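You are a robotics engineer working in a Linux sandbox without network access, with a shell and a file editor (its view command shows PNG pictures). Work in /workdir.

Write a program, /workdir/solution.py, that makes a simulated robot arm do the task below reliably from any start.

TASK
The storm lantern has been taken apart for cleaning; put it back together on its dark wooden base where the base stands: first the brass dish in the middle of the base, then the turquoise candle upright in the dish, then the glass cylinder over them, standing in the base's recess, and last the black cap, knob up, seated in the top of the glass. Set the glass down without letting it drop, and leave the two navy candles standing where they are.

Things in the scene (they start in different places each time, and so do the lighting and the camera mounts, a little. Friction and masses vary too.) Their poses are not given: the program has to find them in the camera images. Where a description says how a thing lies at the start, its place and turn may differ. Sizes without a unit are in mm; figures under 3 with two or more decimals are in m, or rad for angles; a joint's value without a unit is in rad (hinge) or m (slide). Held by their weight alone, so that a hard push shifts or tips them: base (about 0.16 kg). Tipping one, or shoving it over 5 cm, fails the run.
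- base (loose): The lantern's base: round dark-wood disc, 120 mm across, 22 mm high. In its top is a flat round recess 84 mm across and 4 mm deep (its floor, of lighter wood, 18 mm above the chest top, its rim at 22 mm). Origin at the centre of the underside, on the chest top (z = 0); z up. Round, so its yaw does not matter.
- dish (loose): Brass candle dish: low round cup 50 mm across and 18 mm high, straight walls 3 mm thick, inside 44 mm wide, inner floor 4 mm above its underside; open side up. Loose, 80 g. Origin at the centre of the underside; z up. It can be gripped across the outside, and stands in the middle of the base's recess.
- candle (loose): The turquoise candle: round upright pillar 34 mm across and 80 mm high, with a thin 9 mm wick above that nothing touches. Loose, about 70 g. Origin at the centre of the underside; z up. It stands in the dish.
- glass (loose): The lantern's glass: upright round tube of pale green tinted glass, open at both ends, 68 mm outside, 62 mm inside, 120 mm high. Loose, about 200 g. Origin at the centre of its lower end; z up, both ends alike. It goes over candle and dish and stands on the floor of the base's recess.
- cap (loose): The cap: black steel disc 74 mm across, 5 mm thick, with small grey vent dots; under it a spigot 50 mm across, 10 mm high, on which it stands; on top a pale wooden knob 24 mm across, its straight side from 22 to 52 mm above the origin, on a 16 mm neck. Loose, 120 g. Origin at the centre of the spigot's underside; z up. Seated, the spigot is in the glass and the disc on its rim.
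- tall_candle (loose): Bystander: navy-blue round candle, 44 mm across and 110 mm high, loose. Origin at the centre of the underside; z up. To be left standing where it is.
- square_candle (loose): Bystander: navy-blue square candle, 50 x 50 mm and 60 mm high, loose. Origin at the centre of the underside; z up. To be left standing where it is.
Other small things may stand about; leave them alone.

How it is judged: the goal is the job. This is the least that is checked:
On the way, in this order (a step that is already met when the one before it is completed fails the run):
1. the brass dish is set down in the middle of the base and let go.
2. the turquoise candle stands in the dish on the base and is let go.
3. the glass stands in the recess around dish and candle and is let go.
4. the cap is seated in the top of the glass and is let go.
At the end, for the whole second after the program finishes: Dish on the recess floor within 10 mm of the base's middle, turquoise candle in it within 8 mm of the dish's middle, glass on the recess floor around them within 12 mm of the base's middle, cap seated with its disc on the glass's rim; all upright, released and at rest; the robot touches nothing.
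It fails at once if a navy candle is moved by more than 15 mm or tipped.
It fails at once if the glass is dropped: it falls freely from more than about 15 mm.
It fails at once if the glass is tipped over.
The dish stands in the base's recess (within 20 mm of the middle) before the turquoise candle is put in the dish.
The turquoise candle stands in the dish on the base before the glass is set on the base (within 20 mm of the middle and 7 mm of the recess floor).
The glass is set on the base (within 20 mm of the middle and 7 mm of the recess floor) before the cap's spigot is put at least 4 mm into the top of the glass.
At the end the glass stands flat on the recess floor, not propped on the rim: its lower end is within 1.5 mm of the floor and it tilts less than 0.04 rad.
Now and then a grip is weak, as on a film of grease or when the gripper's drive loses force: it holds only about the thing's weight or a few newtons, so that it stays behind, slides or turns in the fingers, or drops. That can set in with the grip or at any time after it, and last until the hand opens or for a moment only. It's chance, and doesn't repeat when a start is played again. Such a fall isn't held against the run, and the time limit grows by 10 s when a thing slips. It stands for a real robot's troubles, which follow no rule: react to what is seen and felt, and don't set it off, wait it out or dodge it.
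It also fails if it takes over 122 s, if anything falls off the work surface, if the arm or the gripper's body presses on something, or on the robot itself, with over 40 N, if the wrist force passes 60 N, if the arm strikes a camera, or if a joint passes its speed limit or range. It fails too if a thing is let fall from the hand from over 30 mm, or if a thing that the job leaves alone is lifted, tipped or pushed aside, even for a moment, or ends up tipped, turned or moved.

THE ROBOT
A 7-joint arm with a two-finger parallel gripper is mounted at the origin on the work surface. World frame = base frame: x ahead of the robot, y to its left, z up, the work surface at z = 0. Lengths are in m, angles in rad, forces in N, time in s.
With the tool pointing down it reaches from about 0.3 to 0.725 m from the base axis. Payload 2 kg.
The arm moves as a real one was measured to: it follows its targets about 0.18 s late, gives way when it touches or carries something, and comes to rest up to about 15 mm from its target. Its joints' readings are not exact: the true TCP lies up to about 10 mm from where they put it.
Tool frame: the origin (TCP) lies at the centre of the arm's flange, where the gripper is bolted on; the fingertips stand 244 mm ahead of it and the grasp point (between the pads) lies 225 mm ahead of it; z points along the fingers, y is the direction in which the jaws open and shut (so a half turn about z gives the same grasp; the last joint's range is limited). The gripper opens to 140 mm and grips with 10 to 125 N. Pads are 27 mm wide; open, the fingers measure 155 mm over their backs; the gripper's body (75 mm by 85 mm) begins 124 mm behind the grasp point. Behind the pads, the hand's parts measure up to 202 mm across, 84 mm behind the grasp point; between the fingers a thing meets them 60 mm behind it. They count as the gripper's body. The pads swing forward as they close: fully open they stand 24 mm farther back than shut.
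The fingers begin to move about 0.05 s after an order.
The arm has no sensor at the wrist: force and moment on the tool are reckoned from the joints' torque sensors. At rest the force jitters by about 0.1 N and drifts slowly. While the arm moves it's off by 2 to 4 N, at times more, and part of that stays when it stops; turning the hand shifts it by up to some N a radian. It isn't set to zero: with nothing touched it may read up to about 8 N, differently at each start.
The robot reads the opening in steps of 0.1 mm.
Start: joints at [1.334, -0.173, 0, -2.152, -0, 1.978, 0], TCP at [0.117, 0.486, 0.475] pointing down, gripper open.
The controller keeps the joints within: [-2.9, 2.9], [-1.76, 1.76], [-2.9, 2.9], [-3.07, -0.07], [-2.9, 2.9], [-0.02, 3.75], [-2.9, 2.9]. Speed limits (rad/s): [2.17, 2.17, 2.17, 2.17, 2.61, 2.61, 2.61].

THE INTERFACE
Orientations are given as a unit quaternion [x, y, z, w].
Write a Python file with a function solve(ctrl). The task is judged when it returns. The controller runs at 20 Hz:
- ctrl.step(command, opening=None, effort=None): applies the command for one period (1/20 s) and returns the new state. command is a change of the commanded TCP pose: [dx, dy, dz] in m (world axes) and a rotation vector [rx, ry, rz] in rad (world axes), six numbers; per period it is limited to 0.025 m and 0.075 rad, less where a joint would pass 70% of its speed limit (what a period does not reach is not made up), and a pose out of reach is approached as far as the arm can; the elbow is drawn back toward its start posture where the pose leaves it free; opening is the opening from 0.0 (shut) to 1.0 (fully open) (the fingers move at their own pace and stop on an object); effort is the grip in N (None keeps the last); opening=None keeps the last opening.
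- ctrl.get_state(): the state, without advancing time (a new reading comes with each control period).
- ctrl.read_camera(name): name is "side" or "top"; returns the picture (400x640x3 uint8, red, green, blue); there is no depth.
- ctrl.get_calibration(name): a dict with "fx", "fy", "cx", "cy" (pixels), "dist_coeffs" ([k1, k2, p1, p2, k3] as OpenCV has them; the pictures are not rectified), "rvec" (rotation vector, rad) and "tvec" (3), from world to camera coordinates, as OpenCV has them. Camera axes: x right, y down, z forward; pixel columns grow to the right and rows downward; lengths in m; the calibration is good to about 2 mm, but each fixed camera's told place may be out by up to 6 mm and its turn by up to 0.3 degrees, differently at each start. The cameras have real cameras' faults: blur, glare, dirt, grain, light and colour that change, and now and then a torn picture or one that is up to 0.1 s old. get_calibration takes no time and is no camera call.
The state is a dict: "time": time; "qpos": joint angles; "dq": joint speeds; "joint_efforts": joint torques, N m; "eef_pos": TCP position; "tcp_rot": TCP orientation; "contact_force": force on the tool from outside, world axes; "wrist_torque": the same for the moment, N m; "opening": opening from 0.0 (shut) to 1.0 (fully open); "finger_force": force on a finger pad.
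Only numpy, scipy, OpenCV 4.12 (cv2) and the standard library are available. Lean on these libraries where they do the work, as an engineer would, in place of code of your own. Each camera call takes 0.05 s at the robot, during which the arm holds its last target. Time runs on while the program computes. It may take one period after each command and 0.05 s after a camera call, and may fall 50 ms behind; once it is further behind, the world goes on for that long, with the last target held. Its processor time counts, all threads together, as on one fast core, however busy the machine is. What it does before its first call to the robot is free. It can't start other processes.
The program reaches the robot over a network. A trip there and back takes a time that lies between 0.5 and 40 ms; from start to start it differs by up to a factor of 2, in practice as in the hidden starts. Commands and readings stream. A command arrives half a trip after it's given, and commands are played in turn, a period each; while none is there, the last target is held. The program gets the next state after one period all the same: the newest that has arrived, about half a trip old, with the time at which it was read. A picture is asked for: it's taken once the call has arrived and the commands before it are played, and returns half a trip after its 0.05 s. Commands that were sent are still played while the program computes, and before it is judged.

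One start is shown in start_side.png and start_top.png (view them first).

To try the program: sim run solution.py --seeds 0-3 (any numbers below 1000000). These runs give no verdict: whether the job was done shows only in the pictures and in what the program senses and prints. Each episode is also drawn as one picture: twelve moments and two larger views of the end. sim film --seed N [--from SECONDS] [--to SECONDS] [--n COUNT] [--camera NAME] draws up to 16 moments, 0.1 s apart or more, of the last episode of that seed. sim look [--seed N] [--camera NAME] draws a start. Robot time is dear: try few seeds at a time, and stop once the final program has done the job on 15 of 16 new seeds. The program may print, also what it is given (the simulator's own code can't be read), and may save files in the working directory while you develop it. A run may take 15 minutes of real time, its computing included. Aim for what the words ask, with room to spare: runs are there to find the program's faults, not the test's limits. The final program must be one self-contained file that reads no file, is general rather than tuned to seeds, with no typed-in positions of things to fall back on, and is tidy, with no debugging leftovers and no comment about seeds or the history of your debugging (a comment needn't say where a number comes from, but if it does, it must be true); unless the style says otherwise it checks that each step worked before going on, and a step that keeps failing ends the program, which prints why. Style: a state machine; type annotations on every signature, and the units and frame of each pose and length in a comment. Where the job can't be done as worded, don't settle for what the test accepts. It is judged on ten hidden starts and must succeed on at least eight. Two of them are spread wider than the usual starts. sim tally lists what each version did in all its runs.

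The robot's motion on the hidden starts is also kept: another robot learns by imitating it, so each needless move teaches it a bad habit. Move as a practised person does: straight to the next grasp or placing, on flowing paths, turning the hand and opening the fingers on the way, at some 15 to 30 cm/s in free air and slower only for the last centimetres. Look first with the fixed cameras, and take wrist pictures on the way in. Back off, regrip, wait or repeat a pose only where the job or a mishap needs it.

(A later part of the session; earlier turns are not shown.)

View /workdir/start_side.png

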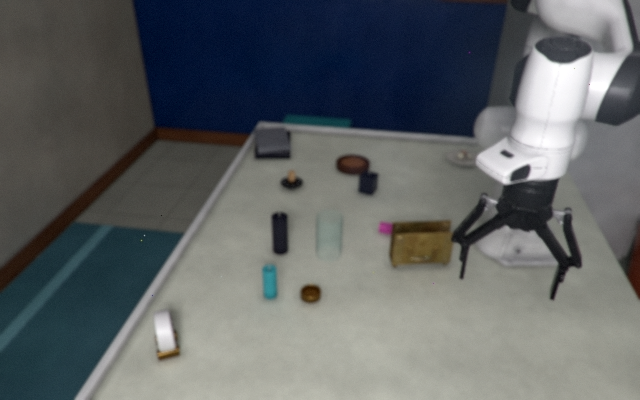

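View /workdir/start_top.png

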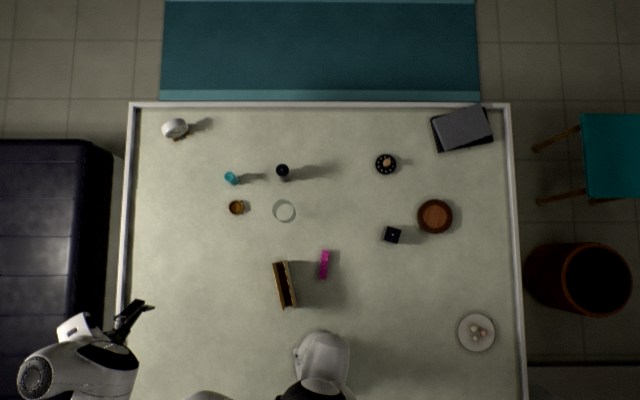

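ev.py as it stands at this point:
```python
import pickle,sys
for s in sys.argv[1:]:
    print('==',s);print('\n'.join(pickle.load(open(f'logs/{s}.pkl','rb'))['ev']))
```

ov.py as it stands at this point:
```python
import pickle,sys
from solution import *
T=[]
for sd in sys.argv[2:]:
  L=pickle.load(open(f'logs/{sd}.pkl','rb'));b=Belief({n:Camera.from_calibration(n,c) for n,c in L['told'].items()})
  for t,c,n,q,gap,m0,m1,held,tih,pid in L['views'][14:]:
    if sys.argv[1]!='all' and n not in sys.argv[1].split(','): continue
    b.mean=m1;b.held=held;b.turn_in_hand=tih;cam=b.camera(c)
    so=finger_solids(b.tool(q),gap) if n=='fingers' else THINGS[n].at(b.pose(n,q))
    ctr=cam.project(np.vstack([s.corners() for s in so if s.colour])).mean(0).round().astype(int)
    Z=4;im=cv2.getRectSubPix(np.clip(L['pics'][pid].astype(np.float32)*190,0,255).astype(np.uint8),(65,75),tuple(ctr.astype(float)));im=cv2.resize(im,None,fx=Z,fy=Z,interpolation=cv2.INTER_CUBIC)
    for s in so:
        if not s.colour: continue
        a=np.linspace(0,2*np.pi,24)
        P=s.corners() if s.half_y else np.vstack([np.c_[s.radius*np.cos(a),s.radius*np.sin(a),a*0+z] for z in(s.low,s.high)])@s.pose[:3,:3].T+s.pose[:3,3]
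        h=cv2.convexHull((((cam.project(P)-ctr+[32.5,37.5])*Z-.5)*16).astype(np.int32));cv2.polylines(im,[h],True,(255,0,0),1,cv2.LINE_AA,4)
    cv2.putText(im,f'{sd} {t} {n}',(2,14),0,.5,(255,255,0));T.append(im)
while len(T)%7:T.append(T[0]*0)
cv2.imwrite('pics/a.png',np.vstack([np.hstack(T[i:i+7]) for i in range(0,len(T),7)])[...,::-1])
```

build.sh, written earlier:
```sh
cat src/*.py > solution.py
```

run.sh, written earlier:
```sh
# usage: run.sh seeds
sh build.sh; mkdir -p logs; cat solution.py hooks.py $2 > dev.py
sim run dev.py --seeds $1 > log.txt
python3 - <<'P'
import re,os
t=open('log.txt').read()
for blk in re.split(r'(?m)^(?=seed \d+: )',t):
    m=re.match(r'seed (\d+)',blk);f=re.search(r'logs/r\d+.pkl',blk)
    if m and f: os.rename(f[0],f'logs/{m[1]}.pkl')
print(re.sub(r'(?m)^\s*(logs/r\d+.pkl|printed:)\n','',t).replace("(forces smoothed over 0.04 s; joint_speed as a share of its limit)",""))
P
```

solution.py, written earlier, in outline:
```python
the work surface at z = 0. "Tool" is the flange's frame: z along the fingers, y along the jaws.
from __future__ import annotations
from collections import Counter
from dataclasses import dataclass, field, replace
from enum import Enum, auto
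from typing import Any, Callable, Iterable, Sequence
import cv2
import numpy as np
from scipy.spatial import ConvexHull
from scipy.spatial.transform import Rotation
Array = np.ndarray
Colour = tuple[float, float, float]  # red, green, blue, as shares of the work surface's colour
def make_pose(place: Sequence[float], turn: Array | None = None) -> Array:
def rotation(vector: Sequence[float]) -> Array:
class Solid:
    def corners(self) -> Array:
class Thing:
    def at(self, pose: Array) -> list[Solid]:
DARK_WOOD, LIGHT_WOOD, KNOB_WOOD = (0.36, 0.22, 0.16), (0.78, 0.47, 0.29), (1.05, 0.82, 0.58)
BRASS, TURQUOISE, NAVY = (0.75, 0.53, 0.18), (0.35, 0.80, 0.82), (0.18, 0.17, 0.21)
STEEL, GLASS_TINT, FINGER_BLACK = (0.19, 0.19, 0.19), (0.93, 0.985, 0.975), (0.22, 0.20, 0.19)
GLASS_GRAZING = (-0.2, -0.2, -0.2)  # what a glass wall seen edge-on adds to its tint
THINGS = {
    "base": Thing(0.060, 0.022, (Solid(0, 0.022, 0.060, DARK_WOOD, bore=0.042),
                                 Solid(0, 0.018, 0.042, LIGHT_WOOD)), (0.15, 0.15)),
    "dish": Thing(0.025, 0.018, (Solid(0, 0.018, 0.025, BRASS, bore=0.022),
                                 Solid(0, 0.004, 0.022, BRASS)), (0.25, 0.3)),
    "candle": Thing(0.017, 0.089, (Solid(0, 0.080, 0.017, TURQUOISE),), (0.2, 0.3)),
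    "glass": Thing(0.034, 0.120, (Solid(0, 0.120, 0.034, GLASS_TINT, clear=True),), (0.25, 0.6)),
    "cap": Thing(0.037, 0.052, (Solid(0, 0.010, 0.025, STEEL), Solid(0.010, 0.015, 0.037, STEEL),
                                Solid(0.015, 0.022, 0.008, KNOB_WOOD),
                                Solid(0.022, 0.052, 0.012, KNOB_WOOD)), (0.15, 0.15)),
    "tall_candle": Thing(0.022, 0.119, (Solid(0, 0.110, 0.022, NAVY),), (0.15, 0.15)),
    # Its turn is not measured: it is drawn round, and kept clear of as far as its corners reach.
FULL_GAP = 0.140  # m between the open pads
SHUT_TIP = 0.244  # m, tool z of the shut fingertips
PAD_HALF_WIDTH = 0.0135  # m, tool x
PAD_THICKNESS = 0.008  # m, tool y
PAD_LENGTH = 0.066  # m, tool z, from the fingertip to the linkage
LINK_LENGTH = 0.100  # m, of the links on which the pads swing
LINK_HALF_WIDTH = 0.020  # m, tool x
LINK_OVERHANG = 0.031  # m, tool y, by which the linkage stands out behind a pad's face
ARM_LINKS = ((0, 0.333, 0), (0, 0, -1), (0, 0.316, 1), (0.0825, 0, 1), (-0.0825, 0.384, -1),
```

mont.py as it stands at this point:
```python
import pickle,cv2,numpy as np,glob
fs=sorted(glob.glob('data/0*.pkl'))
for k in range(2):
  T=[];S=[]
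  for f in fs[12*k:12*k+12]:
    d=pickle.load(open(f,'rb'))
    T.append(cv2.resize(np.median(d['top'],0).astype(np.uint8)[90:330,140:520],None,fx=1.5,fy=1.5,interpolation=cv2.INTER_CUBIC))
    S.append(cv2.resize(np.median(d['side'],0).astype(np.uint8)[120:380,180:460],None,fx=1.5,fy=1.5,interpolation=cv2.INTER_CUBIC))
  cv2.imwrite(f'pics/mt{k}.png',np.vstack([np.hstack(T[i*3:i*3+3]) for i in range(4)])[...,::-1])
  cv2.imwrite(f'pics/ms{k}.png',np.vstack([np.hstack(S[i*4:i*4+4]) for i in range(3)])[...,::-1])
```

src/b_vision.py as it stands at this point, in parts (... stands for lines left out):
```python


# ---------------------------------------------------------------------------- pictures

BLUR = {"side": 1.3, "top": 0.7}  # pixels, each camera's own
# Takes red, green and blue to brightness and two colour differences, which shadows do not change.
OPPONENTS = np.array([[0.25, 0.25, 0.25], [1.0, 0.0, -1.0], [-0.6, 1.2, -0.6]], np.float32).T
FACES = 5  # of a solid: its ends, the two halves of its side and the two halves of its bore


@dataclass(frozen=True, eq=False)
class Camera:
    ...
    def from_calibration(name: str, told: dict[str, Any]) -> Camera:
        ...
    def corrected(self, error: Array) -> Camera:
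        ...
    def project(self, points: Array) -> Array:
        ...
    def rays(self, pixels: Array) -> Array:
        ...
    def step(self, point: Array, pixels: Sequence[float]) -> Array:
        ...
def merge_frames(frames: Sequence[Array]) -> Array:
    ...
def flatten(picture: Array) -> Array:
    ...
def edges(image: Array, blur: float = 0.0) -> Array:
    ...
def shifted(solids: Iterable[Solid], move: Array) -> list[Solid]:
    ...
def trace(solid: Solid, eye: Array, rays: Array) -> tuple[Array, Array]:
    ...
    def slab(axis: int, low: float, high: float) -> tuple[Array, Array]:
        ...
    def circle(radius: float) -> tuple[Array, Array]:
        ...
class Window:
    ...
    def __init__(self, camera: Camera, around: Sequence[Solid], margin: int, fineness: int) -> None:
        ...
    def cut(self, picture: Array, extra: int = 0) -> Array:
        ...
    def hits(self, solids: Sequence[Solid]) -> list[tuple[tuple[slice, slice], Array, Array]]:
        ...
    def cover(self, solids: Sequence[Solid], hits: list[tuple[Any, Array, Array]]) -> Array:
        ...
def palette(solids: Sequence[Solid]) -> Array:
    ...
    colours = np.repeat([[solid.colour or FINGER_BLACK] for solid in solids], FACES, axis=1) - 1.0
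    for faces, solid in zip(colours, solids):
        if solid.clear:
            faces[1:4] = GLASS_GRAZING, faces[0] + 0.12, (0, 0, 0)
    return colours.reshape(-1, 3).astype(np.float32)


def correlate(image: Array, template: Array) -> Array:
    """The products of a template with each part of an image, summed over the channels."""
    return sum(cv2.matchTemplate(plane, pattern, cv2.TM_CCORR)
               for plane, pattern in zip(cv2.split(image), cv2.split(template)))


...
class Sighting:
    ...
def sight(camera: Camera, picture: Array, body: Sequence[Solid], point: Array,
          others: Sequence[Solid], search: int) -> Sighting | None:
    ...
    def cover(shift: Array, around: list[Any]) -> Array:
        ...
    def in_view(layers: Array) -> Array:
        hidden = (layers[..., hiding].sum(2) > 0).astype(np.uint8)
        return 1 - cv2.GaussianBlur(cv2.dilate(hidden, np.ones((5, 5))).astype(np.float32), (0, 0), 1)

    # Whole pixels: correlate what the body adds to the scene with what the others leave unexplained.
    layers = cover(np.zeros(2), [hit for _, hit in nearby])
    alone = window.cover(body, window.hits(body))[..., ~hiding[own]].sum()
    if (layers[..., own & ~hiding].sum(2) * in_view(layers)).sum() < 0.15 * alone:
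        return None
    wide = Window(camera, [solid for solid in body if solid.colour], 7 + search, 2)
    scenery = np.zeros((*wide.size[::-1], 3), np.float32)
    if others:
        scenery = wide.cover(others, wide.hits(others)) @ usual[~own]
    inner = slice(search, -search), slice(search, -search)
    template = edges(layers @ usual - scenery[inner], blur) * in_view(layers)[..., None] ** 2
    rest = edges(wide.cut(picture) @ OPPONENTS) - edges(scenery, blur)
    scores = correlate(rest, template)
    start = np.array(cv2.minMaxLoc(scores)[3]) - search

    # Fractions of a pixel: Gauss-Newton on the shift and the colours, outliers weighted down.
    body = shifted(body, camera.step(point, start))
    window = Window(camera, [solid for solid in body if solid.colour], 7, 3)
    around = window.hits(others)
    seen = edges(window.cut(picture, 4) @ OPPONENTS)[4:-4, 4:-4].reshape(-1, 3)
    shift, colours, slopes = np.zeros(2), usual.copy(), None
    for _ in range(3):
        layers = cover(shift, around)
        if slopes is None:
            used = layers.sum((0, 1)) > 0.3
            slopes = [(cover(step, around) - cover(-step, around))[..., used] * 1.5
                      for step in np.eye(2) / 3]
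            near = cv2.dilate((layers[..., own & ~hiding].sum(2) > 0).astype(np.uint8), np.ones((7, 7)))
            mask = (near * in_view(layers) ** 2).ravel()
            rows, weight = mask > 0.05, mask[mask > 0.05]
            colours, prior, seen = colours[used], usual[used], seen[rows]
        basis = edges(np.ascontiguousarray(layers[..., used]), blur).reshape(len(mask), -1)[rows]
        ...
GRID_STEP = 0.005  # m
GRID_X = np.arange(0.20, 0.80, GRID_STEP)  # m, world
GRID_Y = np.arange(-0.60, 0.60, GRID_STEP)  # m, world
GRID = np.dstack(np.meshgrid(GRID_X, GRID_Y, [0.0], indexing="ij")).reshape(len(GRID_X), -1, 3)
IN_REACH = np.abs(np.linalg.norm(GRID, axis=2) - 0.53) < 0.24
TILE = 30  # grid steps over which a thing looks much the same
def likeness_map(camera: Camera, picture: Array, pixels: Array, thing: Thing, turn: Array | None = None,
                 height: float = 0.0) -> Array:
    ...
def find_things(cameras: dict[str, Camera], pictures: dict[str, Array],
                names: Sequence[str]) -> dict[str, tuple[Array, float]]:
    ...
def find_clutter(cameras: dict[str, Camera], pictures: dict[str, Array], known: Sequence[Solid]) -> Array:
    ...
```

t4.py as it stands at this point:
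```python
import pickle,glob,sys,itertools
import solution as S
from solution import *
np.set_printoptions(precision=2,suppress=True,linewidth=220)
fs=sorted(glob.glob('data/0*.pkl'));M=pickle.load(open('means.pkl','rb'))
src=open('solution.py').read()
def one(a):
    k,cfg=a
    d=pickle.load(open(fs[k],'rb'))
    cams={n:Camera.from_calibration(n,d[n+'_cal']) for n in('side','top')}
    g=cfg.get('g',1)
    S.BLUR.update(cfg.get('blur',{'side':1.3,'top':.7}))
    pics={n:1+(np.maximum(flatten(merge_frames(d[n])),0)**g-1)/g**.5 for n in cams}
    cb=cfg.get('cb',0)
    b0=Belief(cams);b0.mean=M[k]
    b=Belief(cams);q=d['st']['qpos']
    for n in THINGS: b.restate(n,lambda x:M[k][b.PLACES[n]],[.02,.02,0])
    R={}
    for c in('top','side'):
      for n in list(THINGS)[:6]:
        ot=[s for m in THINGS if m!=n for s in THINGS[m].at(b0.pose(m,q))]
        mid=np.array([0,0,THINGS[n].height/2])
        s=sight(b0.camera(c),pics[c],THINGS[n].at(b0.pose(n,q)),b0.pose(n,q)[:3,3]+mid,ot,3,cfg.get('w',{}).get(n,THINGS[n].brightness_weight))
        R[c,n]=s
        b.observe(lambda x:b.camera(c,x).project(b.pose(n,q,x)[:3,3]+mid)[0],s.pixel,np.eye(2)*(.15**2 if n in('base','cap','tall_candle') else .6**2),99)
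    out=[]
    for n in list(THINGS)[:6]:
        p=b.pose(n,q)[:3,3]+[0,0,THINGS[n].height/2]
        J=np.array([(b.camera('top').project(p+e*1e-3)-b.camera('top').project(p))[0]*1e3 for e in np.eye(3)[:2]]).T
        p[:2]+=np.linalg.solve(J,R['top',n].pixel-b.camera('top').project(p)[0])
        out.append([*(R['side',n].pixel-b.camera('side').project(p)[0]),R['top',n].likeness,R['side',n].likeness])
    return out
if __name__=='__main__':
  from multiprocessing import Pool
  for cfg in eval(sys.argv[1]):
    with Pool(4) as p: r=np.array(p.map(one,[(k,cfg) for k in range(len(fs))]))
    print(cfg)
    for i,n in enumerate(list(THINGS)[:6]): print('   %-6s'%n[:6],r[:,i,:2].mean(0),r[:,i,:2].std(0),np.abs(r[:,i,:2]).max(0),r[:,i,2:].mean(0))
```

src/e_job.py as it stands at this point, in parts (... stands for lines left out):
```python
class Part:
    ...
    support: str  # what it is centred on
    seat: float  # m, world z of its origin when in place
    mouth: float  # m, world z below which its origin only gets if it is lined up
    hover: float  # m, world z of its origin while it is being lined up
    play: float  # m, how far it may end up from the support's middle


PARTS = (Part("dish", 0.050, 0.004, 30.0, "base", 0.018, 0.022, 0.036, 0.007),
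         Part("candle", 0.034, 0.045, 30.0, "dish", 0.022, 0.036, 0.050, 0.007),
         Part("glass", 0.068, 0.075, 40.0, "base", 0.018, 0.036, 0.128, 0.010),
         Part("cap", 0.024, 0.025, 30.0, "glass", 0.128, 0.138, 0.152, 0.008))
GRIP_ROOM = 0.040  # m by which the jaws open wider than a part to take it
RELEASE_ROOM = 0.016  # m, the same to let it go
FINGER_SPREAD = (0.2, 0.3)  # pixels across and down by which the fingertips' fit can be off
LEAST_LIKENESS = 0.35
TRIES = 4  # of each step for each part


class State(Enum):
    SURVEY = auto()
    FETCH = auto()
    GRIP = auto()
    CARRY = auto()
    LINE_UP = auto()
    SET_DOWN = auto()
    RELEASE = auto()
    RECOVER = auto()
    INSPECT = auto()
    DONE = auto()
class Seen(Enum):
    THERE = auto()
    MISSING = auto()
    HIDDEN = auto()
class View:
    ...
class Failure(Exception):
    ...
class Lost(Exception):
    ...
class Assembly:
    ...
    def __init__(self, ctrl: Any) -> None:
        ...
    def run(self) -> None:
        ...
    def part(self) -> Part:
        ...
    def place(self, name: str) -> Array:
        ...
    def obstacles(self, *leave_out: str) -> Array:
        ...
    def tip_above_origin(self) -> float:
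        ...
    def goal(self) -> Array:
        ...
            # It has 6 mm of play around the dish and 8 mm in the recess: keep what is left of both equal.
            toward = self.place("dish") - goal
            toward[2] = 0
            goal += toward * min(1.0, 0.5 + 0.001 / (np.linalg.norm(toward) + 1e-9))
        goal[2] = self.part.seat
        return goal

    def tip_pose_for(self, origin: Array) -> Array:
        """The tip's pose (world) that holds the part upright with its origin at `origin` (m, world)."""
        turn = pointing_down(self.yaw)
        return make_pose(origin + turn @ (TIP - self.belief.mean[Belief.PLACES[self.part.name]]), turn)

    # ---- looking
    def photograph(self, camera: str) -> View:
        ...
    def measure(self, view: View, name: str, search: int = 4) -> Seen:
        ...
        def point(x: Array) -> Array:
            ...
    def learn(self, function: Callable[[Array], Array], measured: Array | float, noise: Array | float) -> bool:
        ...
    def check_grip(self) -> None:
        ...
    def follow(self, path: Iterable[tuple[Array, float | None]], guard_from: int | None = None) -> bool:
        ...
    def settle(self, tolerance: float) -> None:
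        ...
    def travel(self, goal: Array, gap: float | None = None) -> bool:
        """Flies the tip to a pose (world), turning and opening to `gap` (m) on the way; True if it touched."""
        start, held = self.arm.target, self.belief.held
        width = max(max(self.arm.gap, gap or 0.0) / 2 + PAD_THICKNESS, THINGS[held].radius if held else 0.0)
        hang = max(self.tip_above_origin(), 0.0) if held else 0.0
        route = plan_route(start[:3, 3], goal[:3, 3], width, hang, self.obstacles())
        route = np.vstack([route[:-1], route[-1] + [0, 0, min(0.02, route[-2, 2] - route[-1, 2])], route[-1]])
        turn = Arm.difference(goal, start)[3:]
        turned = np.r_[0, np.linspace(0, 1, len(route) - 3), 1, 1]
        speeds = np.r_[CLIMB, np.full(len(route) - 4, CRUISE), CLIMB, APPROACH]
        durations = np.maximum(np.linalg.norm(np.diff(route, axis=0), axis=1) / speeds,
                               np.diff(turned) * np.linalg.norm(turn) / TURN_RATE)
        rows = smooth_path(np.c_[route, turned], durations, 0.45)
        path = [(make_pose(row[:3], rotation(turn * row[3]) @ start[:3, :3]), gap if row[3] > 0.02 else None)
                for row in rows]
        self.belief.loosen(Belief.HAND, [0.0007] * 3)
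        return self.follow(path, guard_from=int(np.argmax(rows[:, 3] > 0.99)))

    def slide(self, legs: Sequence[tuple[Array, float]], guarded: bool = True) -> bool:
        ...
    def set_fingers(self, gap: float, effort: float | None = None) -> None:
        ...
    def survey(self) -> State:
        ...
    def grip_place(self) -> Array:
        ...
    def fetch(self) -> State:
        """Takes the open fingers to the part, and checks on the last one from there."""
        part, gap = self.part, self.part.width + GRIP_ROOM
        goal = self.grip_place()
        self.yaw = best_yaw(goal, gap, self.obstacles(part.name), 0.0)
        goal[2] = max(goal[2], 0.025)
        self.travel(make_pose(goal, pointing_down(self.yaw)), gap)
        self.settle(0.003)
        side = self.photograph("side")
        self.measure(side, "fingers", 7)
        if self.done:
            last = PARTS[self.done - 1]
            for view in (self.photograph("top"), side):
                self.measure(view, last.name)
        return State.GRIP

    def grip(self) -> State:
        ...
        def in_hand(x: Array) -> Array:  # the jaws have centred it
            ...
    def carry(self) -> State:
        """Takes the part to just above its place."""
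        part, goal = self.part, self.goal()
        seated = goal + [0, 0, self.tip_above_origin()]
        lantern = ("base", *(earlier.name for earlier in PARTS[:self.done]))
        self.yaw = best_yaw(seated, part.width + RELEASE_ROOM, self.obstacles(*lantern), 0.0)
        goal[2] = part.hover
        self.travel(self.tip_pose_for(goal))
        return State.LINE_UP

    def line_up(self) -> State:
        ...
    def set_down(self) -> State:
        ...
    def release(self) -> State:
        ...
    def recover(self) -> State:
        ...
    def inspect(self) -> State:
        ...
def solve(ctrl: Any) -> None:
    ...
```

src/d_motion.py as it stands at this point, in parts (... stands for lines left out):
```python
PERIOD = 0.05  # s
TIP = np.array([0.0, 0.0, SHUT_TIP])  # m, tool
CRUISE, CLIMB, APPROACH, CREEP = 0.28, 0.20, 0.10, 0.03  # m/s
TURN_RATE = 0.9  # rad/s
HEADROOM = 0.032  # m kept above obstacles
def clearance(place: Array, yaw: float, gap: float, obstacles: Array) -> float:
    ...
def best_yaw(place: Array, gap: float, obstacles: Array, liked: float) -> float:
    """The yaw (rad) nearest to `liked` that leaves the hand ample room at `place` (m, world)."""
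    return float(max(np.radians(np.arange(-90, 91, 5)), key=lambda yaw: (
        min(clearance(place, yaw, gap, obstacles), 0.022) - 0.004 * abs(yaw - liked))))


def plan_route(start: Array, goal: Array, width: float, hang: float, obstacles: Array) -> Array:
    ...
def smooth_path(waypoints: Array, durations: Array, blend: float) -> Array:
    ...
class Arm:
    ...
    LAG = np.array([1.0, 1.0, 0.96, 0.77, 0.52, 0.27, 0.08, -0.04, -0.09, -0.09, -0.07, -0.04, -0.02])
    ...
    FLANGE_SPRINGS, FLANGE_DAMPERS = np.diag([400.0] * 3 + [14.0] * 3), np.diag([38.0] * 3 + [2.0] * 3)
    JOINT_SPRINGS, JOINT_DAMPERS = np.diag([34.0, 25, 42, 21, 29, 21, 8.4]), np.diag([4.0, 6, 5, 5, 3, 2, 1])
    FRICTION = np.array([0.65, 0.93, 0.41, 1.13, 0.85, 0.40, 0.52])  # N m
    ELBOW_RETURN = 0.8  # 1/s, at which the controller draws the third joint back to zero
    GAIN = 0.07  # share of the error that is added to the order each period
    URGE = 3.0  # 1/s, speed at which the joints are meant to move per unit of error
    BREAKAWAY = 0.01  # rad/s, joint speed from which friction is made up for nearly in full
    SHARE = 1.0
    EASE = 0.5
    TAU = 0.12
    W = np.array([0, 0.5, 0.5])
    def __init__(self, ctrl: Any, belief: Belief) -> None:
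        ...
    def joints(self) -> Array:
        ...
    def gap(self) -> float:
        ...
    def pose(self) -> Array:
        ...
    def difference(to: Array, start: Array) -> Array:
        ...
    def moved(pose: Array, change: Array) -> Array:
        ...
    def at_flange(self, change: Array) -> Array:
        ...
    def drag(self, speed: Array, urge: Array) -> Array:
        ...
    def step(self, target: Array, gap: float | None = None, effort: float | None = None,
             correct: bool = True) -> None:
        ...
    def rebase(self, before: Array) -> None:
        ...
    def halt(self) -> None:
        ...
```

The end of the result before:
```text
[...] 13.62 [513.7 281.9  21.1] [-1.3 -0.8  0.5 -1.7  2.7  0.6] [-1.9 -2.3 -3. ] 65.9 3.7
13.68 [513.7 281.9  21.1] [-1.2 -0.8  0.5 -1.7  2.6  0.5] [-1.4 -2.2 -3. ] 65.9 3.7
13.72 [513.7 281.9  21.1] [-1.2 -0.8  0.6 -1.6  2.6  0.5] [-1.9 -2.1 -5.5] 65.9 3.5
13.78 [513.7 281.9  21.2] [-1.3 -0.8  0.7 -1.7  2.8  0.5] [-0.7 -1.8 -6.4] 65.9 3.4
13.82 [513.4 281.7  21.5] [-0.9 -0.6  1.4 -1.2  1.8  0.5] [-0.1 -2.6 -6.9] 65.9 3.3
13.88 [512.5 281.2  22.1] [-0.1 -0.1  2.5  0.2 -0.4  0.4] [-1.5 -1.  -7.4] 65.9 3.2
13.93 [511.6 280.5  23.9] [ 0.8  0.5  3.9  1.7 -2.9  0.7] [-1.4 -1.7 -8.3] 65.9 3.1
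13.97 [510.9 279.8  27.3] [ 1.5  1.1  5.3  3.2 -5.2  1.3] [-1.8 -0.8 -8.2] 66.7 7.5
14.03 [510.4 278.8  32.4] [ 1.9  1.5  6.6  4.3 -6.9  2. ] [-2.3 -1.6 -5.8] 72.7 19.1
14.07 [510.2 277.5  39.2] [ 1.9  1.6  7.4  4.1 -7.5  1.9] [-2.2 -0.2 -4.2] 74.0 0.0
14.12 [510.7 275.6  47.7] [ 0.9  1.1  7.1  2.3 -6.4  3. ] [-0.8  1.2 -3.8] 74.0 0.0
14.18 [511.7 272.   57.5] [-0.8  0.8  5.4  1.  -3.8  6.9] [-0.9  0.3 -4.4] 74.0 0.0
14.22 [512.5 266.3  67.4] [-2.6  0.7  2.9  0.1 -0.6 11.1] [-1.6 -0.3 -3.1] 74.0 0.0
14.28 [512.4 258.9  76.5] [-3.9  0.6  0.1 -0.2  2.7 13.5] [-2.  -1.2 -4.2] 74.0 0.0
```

```bash
cd /workdir; cat > t6.py <<'E'
import pickle,glob
from solution import *
from scipy.optimize import least_squares
np.set_printoptions(precision=2,suppress=True,linewidth=200)
fs=sorted(glob.glob('data/0*.pkl'));M=pickle.load(open('means.pkl','rb'))
for c in('side','top'):
 for k in (0,2,3,8,10,13,14,19,21):
  d=pickle.load(open(fs[k],'rb'));b=Belief({n:Camera.from_calibration(n,d[n+'_cal']) for n in('side','top')});b.mean=M[k];q=d['st']['qpos']
  out=[]
  for n in('tall_candle','cap'):
    so=THINGS[n].at(b.pose(n,q));w=Window(b.camera(c),so,4,4);P=w.cut(flatten(merge_frames(d[c]))).mean(2);C=w.cover(so,w.hits(so))
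    A=C[...,:FACES*2].sum(2);B=C[...,FACES*2:].sum(2)
    def f(p):
        g,s1,s2,du,dv,a,bg,kn=p;im=bg**g*(1-A-B)+abs(a)**g*A+abs(kn)**g*B
        from scipy.ndimage import shift,gaussian_filter as G
        im=np.maximum(shift(G(im,abs(s1)),(dv,du),mode='nearest'),1e-5)**(1/g)
        return edges((G(im,abs(s2))-P).astype(np.float32)).ravel().astype(float)
    r=least_squares(f,[1.8,1.2 if c=='side' else .6,.5,.05,.05,.2,1,.8],diff_step=1e-2,loss='soft_l1',f_scale=.01);out+=[r.x[:3],'%.4f'%r.fun.std()]
  print(c,k,*out)
E
OPENBLAS_NUM_THREADS=1 python3 t6.py
```

```text
side 0 [4.46 1.36 0.18] 0.0656 [1.58 1.5  0.12] 0.0225
side 2 [4.4  1.37 0.08] 0.0215 [1.69 1.65 0.42] 0.0215
side 3 [3.88 1.31 0.09] 0.0232 [ 1.18  1.86 -0.08] 0.0226
side 8 [3.78 1.36 0.19] 0.0141 [5.77 0.44 1.87] 0.0177
side 10 [5.38 1.27 0.23] 0.0145 [1.98 1.73 0.05] 0.0200
side 13 [2.6  1.1  0.39] 0.0226 [0.56 0.64 1.44] 0.0267
side 14 [6.56 1.25 0.15] 0.0187 [0.27 0.3  1.63] 0.0263
side 19 [ 4.05  1.44 -0.1 ] 0.0153 [ 2.51  1.25 -0.06] 0.0266
side 21 [3.27 1.4  0.02] 0.0542 [5.22 0.45 1.78] 0.0185
top 0 [4.55 0.61 0.09] 0.0352 [0.66 0.49 0.37] 0.0604
top 2 [5.85 0.72 0.11] 0.0692 [-2.12  0.5   0.49] 0.0546
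top 3 [5.47 0.64 0.01] 0.0540 [-7.52 -0.03  0.7 ] 0.0498
top 8 [2.07 0.4  0.74] 0.0516 [-9.85  0.06  0.69] 0.0402
top 10 [1.59 0.62 0.19] 0.0480 [ 0.57 -0.08  0.63] 0.0449
top 13 [1.22 0.69 0.15] 0.0285 [0.46 0.53 0.56] 0.0379
top 14 [ 9.45  0.36 -0.65] 0.0318 [0.35 0.   0.74] 0.0483
top 19 [4.27 0.13 1.07] 0.0480 [0.19 0.88 0.88] 0.0370
top 21 [2.1  0.66 0.16] 0.0387 [ 0.57 -0.04  0.75] 0.0416
/workdir/t6.py:14: RuntimeWarning: invalid value encountered in scalar power
  g,s1,s2,du,dv,a,bg,kn=p;im=bg**g*(1-A-B)+abs(a)**g*A+abs(kn)**g*B
```

```bash
cd /workdir; python3 - <<'E'
p='src/b_vision.py';s=open(p).read()
s=s.replace('''BLUR = {"side": 1.3, "top": 0.7}  # pixels, each camera's own
''','''BLUR = {"side": 1.35, "top": 0.65}  # pixels, each camera's own
GAMMA = 2.2  # light is proportional to this power of a pixel's value
''')
s=s.replace('''def correlate(''','''def bloom(layers: Array, solids: Sequence[Solid], blur: float) -> Array:
    """What a picture gains along outlines because its blur (pixels) mixes light, not pixel values."""
    colours = palette(solids) * np.repeat([not solid.clear for solid in solids], FACES)[:, None]
    light = cv2.GaussianBlur(1 + layers @ ((1 + colours) ** GAMMA - 1), (0, 0), blur)
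    return np.maximum(light, 0) ** (1 / GAMMA) - cv2.GaussianBlur(1 + layers @ colours, (0, 0), blur)


def correlate(''')
s=s.replace("    seen = edges(window.cut(picture, 4) @ OPPONENTS)[4:-4, 4:-4].reshape(-1, 3)\n","    outlines = edges(window.cut(picture, 4) @ OPPONENTS)[4:-4, 4:-4]\n")
s=s.replace("colours, prior, seen = colours[used], usual[used], seen[rows]\n","colours, prior = colours[used], usual[used]\n        seen = (outlines - edges(bloom(layers, solids, blur) @ OPPONENTS)).reshape(-1, 3)[rows]\n")
open(p,'w').write(s)
p='t4.py';s=open(p).read()
s=s.replace(",3,cfg.get('w',{}).get(n,THINGS[n].brightness_weight))",",3)").replace("cb=cfg.get('cb',0)","S.GAMMA=cfg.get('G',2.2)").replace("{'side':1.3,'top':.7}","{'side':1.35,'top':.65}")
open(p,'w').write(s)
p='src/e_job.py';s=open(p).read()
s=s.replace('0.004, 30.0, "base", 0.018, 0.022, 0.036','0.006, 30.0, "base", 0.018, 0.022, 0.080').replace("0.036, 0.050, 0.007","0.036, 0.080, 0.007")
s=s.replace("RELEASE_ROOM = 0.016","RELEASE_ROOM = 0.009").replace("FINGER_SPREAD = (0.2, 0.3)","FINGER_SPREAD = (0.3, 0.4)")
s=s.replace("self.obstacles(part.name), 0.0)","self.obstacles(part.name), self.facing(goal))").replace("self.obstacles(*lantern), 0.0)","self.obstacles(*lantern), self.facing(goal))")
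s=s.replace('''    def tip_pose_for(''','''    def facing(self, place: Array) -> float:
        """The yaw (rad) at which the jaws at `place` (m, world) point at the side camera.

        The jaws then centre a part in just the direction that this camera judges worst.
        """
        x, y, _ = self.belief.camera("side").place - place
        return float(np.arctan2(-x, y))

    def tip_pose_for(''')
s=s.replace("gap if row[3] > 0.02 else None)\n                for row in rows]","gap if index >= clear else None)\n                for index, row in enumerate(rows)]")
s=s.replace("        path = [(make_pose(row[:3], rotation(turn","        clear = np.argmax(rows[:, 3] > 0.02) + (4 if route[1, 2] > route[0, 2] else 0)  # the arm lags\n        path = [(make_pose(row[:3], rotation(turn")
open(p,'w').write(s)
p='src/d_motion.py';s=open(p).read()
s=s.replace("max(np.radians(np.arange(-90, 91, 5)), key","max(liked + np.radians(np.arange(-90, 91, 5)), key")
open(p,'w').write(s)
E
sh build.sh; OPENBLAS_NUM_THREADS=1 python3 t4.py "[{'G':1},{},{'G':3}]"; sh run.sh 2-4; python3 ev.py 2 3 4 | grep -vE 'CARRY|FETCH|LINE_UP|SURVEY'; python3 ov.py all 2 3 4
```

View /workdir/pics/a.png

```text
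{'G': 1}
   base   [ 0.02 -0.11] [0.09 0.17] [0.19 0.45] [0.81 0.86]
   dish   [-0.01  0.05] [0.27 0.37] [0.56 1.02] [0.72 0.8 ]
   candle [-0.14 -0.11] [0.29 0.31] [0.71 0.97] [0.73 0.8 ]
   glass  [ 0.01 -0.66] [0.3  0.27] [0.84 1.18] [0.89 0.72]
   cap    [0.1  0.07] [0.11 0.12] [0.29 0.31] [0.79 0.82]
   tall_c [-0.12  0.08] [0.13 0.12] [0.36 0.29] [0.78 0.81]
{}
   base   [ 0.03 -0.02] [0.11 0.11] [0.27 0.27] [0.8  0.91]
   dish   [-0.21  0.18] [0.28 0.32] [0.65 1.02] [0.76 0.9 ]
   candle [-0.07 -0.15] [0.3  0.21] [0.73 0.55] [0.77 0.9 ]
   glass  [-0.06 -0.7 ] [0.3  0.25] [0.77 1.22] [0.89 0.73]
   cap    [0.11 0.  ] [0.13 0.08] [0.47 0.17] [0.74 0.81]
   tall_c [-0.13  0.06] [0.11 0.07] [0.32 0.21] [0.82 0.91]
{'G': 3}
   base   [0.03 0.03] [0.13 0.11] [0.31 0.24] [0.78 0.89]
   dish   [-0.3   0.28] [0.29 0.38] [0.68 1.39] [0.77 0.91]
   candle [-0.03 -0.2 ] [0.36 0.25] [0.97 0.93] [0.79 0.92]
   glass  [-0.08 -0.7 ] [0.33 0.26] [0.93 1.38] [0.89 0.71]
   cap    [ 0.1  -0.03] [0.13 0.09] [0.44 0.26] [0.72 0.8 ]
   tall_c [-0.11  0.04] [0.11 0.07] [0.3 0.2] [0.82 0.92]
seed 2: ran (43.25 s, 1.82 s of it while the program computed)
  peaks : {'wrist_N': 5.64, 'joint_speed': 0.55}
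    The lantern is assembled.
    offsets dish [1.4 2. ] candle [-0.  -0.2] glass [3.  2.3] cap [2.4 0.8]
seed 3: ran (42.22 s, 2.18 s of it while the program computed)
  peaks : {'wrist_N': 6.87, 'joint_speed': 0.43}
    The lantern is assembled.
    offsets dish [ 1.8 -0.2] candle [0.7 1.4] glass [3.4 0.2] cap [ 1.7 -0.1]
seed 4: ran (46.67 s, 2.03 s of it while the program computed)
  peaks : {'wrist_N': 6.34, 'joint_speed': 0.46}
    The lantern is assembled.
    offsets dish [0.7 0.5] candle [0.8 1.6] glass [2.1 1.9] cap [1.9 1.6]
seed 2 drawn, picture: /workdir/pics/film_34_2.png
seed 3 drawn, picture: /workdir/pics/film_34_3.png
seed 4 drawn, picture: /workdir/pics/film_34_4.png
3 run

== 2
  6.9     side fingers THERE d=-0.73,1.38 sd=0.18,0.31 like=0.97
  6.9 GRIP dish tip [ 507.  -213.    23.8] err [ 0.8  2.7 -1.8] yaw 8 gap 90.0 ff 0
 11.6     side fingers THERE d=0.39,-0.43 sd=0.17,0.29 like=0.95
 11.6     side dish THERE d=-0.01,-0.62 sd=0.22,0.51 like=0.93
 11.6 SET_DOWN dish tip [510.7 279.8  83. ] err [-1.7  2.  -1.9] yaw 13 gap 48.0 ff 30 inhand [  0.8   0.  246.7] off [ 0.7 -0.6 62.4]
 13.0 RELEASE dish tip [511.2 281.6  20.5] err [-1.9  2.2 -1.4] yaw 13 gap 48.0 ff 31 inhand [  0.8   0.  246.7] off [ 1.   1.4 -0.1]
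 16.8     side fingers THERE d=-0.02,-2.23 sd=0.14,0.55 like=0.90
 17.0     top dish THERE d=-1.13,-0.83 sd=0.41,0.54 like=0.73
 17.0     side dish THERE d=-0.10,-0.74 sd=0.33,0.30 like=0.88
 17.0 GRIP candle tip [447.8 -85.3  45.2] err [0.7 2.  0.6] yaw 86 gap 74.0 ff 0
 20.8     side fingers THERE d=0.41,1.08 sd=0.14,0.19 like=0.95
 20.8     side candle THERE d=0.19,-0.75 sd=0.17,0.25 like=0.88
 20.8 SET_DOWN candle tip [512.1 284.1 125.4] err [-2.   2.6 -1. ] yaw 13 gap 32.3 ff 29 inhand [  0.6   0.1 289. ] off [-0.3  1.2 58.4]
 22.3 RELEASE candle tip [512.4 282.6  67.2] err [-2.   2.3 -1.4] yaw 13 gap 32.3 ff 31 inhand [  0.7   0.1 289.1] off [ 0.1 -0.1  0.1]
 25.3     side fingers THERE d=-0.45,0.06 sd=0.10,0.15 like=0.96
 25.5     top candle THERE d=0.03,0.11 sd=0.26,0.23 like=0.53
 25.5     side candle THERE d=0.07,2.00 sd=0.29,9.26 like=0.81
 25.5 GRIP glass tip [520.3 444.8  71.3] err [-2.3  2.3 -1.6] yaw 16 gap 108.0 ff 0
 28.4     side fingers THERE d=0.08,0.67 sd=0.12,0.15 like=0.96
 28.4     side glass THERE d=-0.25,-0.52 sd=0.14,0.51 like=0.70
 28.4 SET_DOWN glass tip [516.3 282.4 198.5] err [-1.3  2.6 -2.3] yaw 13 gap 66.4 ff 41 inhand [ -3.    0.  316.1] off [  0.7  -0.5 108.4]
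 30.6 RELEASE glass tip [516. 284.  89.] err [-1.5  2.6 -1.6] yaw 13 gap 66.4 ff 42 inhand [ -3.   -0.  315.4] off [ 0.7  1.2 -0.4]
 34.7     side fingers THERE d=-0.08,1.04 sd=0.27,2.17 like=0.96
 35.0     top glass THERE d=0.28,-0.37 sd=0.39,0.38 like=0.36
 35.1     side glass THERE d=-0.53,-0.90 sd=0.22,0.66 like=0.55
 35.1 GRIP cap tip [ 663.3 -196.9   25.1] err [ 0.9  2.9 -2.3] yaw 14 gap 64.0 ff 0
 38.8     side fingers THERE d=0.17,-2.72 sd=0.38,2.31 like=0.84
 38.8     side cap THERE d=0.81,-0.52 sd=0.27,0.22 like=0.89
 38.8 SET_DOWN cap tip [516.4 283.8 176. ] err [-1.4  1.8 -1.6] yaw 13 gap 22.3 ff 29 inhand [ -2.5   0.  269.8] off [-0.1  0.  22.3]
 40.0 RELEASE cap tip [518.4 284.5 153.6] err [-1.5  2.  -1.3] yaw 13 gap 22.4 ff 30 inhand [ -2.5   0.  269.7] off [ 2.1  0.8 -0.1]
 40.2 INSPECT cap tip [518.7 284.9 152.9] err [-1.5  2.  -1.3] yaw 13 gap 33.0 ff 0
 41.8     side cap THERE d=-0.21,-0.04 sd=0.18,0.22 like=0.81
== 3
  7.5     side fingers THERE d=0.23,1.16 sd=0.19,0.37 like=0.93
  7.5 GRIP dish tip [ 598.4 -339.    23.7] err [-0.2  1.1 -2.4] yaw 11 gap 90.0 ff 0
 11.4     side fingers THERE d=1.17,0.01 sd=0.35,0.50 like=0.90
 11.5     side dish THERE d=0.52,-0.45 sd=0.15,0.24 like=0.95
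 11.5 SET_DOWN dish tip [532.3 -29.7  82.3] err [-1.9  2.1 -2.3] yaw 11 gap 48.6 ff 30 inhand [ -0.8   0.  247.3] off [-3.9  1.7 61. ]
 12.9 RELEASE dish tip [536.9 -30.2  20.3] err [-2.   2.9 -1.5] yaw 11 gap 48.6 ff 31 inhand [ -0.8  -0.  246.6] off [ 0.3  1.6 -0.3]
 16.7     side fingers MISSING d=-0.17,-4.87 sd=0.19,0.63 like=0.81
 17.0     top dish THERE d=0.92,-1.86 sd=0.46,0.49 like=0.92
 17.0     side dish HIDDEN
 17.0 GRIP candle tip [517.5 377.3  43.4] err [-3.1  0.7 -2.4] yaw 90 gap 74.0 ff 0
 20.9     side fingers THERE d=-0.27,0.16 sd=0.12,0.20 like=0.95
 20.9     side candle THERE d=0.06,-0.10 sd=0.13,0.27 like=0.90
 20.9 SET_DOWN candle tip [537.6 -34.1 122.7] err [-1.   1.6 -2.6] yaw 11 gap 32.3 ff 29 inhand [  1.1   0.  287.9] off [ 1.7 -2.1 56.9]
 22.5 RELEASE candle tip [536.5 -32.3  65.4] err [-1.4  1.6 -2.3] yaw 11 gap 32.3 ff 30 inhand [  1.1  -0.  287.6] off [ 0.7 -0.2 -0.1]
 25.5     side fingers THERE d=0.25,-0.01 sd=0.11,0.15 like=0.95
 25.8     top candle THERE d=-0.97,-0.09 sd=0.17,0.24 like=0.46
 25.8     side candle HIDDEN
 25.8 GRIP glass tip [507.  139.   70.9] err [-2.3  2.1 -1.7] yaw 11 gap 108.0 ff 0
 28.6     side fingers THERE d=-0.33,0.18 sd=0.09,0.16 like=0.95
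 28.6     side glass THERE d=-0.52,0.02 sd=0.18,0.67 like=0.57
 28.6 SET_DOWN glass tip [540.2 -31.9 200. ] err [-0.2  3.1 -2.2] yaw 11 gap 67.4 ff 41 inhand [ -0.5   0.  316.9] off [  2.9  -0.6 109. ]
 30.8 RELEASE glass tip [538.1 -31.3  90.3] err [-1.   3.  -1.6] yaw 11 gap 67.4 ff 42 inhand [ -0.5  -0.  316.5] off [ 1.2 -0.1 -0.2]
 34.2     side fingers THERE d=0.29,-0.38 sd=0.28,2.66 like=0.93
 34.5     top glass THERE d=-0.24,-0.56 sd=0.24,0.31 like=0.68
 34.5     side glass THERE d=-0.09,0.16 sd=0.17,0.64 like=0.53
 34.5 GRIP cap tip [ 434.4 -310.9   24.8] err [-0.3  3.5 -1.4] yaw 5 gap 64.0 ff 0
 37.7     side fingers THERE d=-0.02,2.55 sd=0.14,0.40 like=0.95
 37.7     side cap THERE d=-0.03,-0.62 sd=0.17,0.16 like=0.92
 37.7 SET_DOWN cap tip [541.  -29.3 174.6] err [-0.6  3.3 -4.2] yaw 11 gap 22.3 ff 30 inhand [ -0.6   0.1 267.6] off [ 2.3  1.7 23. ]
 38.9 RELEASE cap tip [540.  -30.5 151.3] err [-0.8  3.7 -3.8] yaw 11 gap 22.3 ff 31 inhand [ -0.6   0.  267.5] off [ 1.3  0.4 -0.2]
 39.2 INSPECT cap tip [540.6 -30.5 150.4] err [-0.8  3.7 -3.8] yaw 11 gap 33.0 ff 0
 40.8     side cap THERE d=-0.17,-0.34 sd=0.14,0.16 like=0.87
== 4
  6.7     side fingers THERE d=2.03,1.89 sd=0.35,0.70 like=0.85
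  6.7 GRIP dish tip [691.  -45.9  21.9] err [-1.7  0.3 -4.2] yaw 17 gap 90.0 ff 0
 11.2     side fingers THERE d=2.13,0.13 sd=0.51,0.48 like=0.75
 11.3     side dish THERE d=-0.05,-0.53 sd=0.22,0.76 like=0.90
 11.3 SET_DOWN dish tip [387.6 312.4  82.5] err [-4.1  0.8 -3.2] yaw 4 gap 48.4 ff 31 inhand [  0.3   0.  247.9] off [-3.1 -0.2 60.6]
 12.7 RELEASE dish tip [390.7 313.7  20.4] err [-4.4  1.  -2.8] yaw 4 gap 48.4 ff 32 inhand [  0.3  -0.  246.7] off [-0.   1.3 -0.2]
 17.3     side fingers THERE d=-0.11,0.86 sd=0.24,0.35 like=0.86
 17.5     top dish THERE d=0.56,-0.61 sd=0.40,0.38 like=0.90
 17.5     side dish THERE d=-0.80,-1.09 sd=0.82,0.87 like=0.92
 17.5 GRIP candle tip [ 617.8 -352.1   39.8] err [-0.7  3.4 -6.2] yaw 6 gap 74.0 ff 0
 22.6     side fingers THERE d=0.52,0.28 sd=0.20,0.26 like=0.73
 22.6     side candle THERE d=0.42,0.33 sd=0.23,0.28 like=0.74
 22.6 SET_DOWN candle tip [391.7 315.8 123.5] err [-4.3  1.3 -4.7] yaw 4 gap 33.5 ff 7 inhand [ -2.   -0.  288.7] off [-1.4  3.  56.8]
 24.3 RELEASE candle tip [393.8 313.7  65.9] err [-4.7  1.6 -4.1] yaw 4 gap 32.3 ff 29 inhand [ -2.   -0.  288.1] off [ 0.9  0.8 -0.2]
 28.9     side fingers THERE d=-0.47,0.22 sd=0.17,0.30 like=0.89
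 29.2     top candle THERE d=-0.78,0.08 sd=0.21,0.16 like=0.46
 29.2     side candle THERE d=-0.05,-0.73 sd=0.14,0.50 like=0.73
 29.2 GRIP glass tip [ 398.6 -285.9   70.8] err [-0.2  4.4 -3.7] yaw 3 gap 108.0 ff 0
 33.6     side fingers THERE d=0.36,-0.20 sd=0.14,0.19 like=0.92
 33.6     side glass THERE d=0.33,-0.27 sd=0.15,0.70 like=0.50
 33.6 SET_DOWN glass tip [393.2 313.7 201.1] err [-3.6  2.9 -3.9] yaw 4 gap 66.8 ff 42 inhand [ -2.7   0.  316.9] off [ -0.6  -0.  110.2]
 35.8 RELEASE glass tip [394.4 314.1  90.7] err [-4.5  2.4 -3.5] yaw 4 gap 66.8 ff 42 inhand [ -2.7   0.  316.8] off [ 0.7  0.8 -0.1]
 38.9     side fingers THERE d=-1.69,1.72 sd=2.10,3.08 like=0.83
 39.2     top glass MISSING d=0.74,0.66 sd=1.39,0.92 like=0.35
 39.2     side glass THERE d=-1.02,0.09 sd=0.56,0.97 like=0.59
 39.2 GRIP cap tip [455.7 490.8  26. ] err [-5.5  2.5 -4.5] yaw 10 gap 64.0 ff 0
 42.2     side fingers THERE d=0.34,-2.77 sd=0.33,1.81 like=0.74
 42.2     side cap THERE d=0.43,0.57 sd=0.20,0.24 like=0.76
 42.2 SET_DOWN cap tip [394.5 313.9 176.7] err [-4.3  3.3 -3.1] yaw 4 gap 22.2 ff 30 inhand [ -2.1  -0.  271. ] off [-0.2 -0.6 21.7]
 43.4 RELEASE cap tip [396.  315.7 154.8] err [-4.4  3.5 -2.8] yaw 4 gap 22.2 ff 31 inhand [ -2.1  -0.  270.9] off [ 1.4  1.1 -0.1]
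 43.6 INSPECT cap tip [396.4 315.9 154.3] err [-4.4  3.4 -2.8] yaw 4 gap 33.0 ff 0
 45.2     side cap THERE d=-0.34,0.30 sd=0.18,0.19 like=0.73
```

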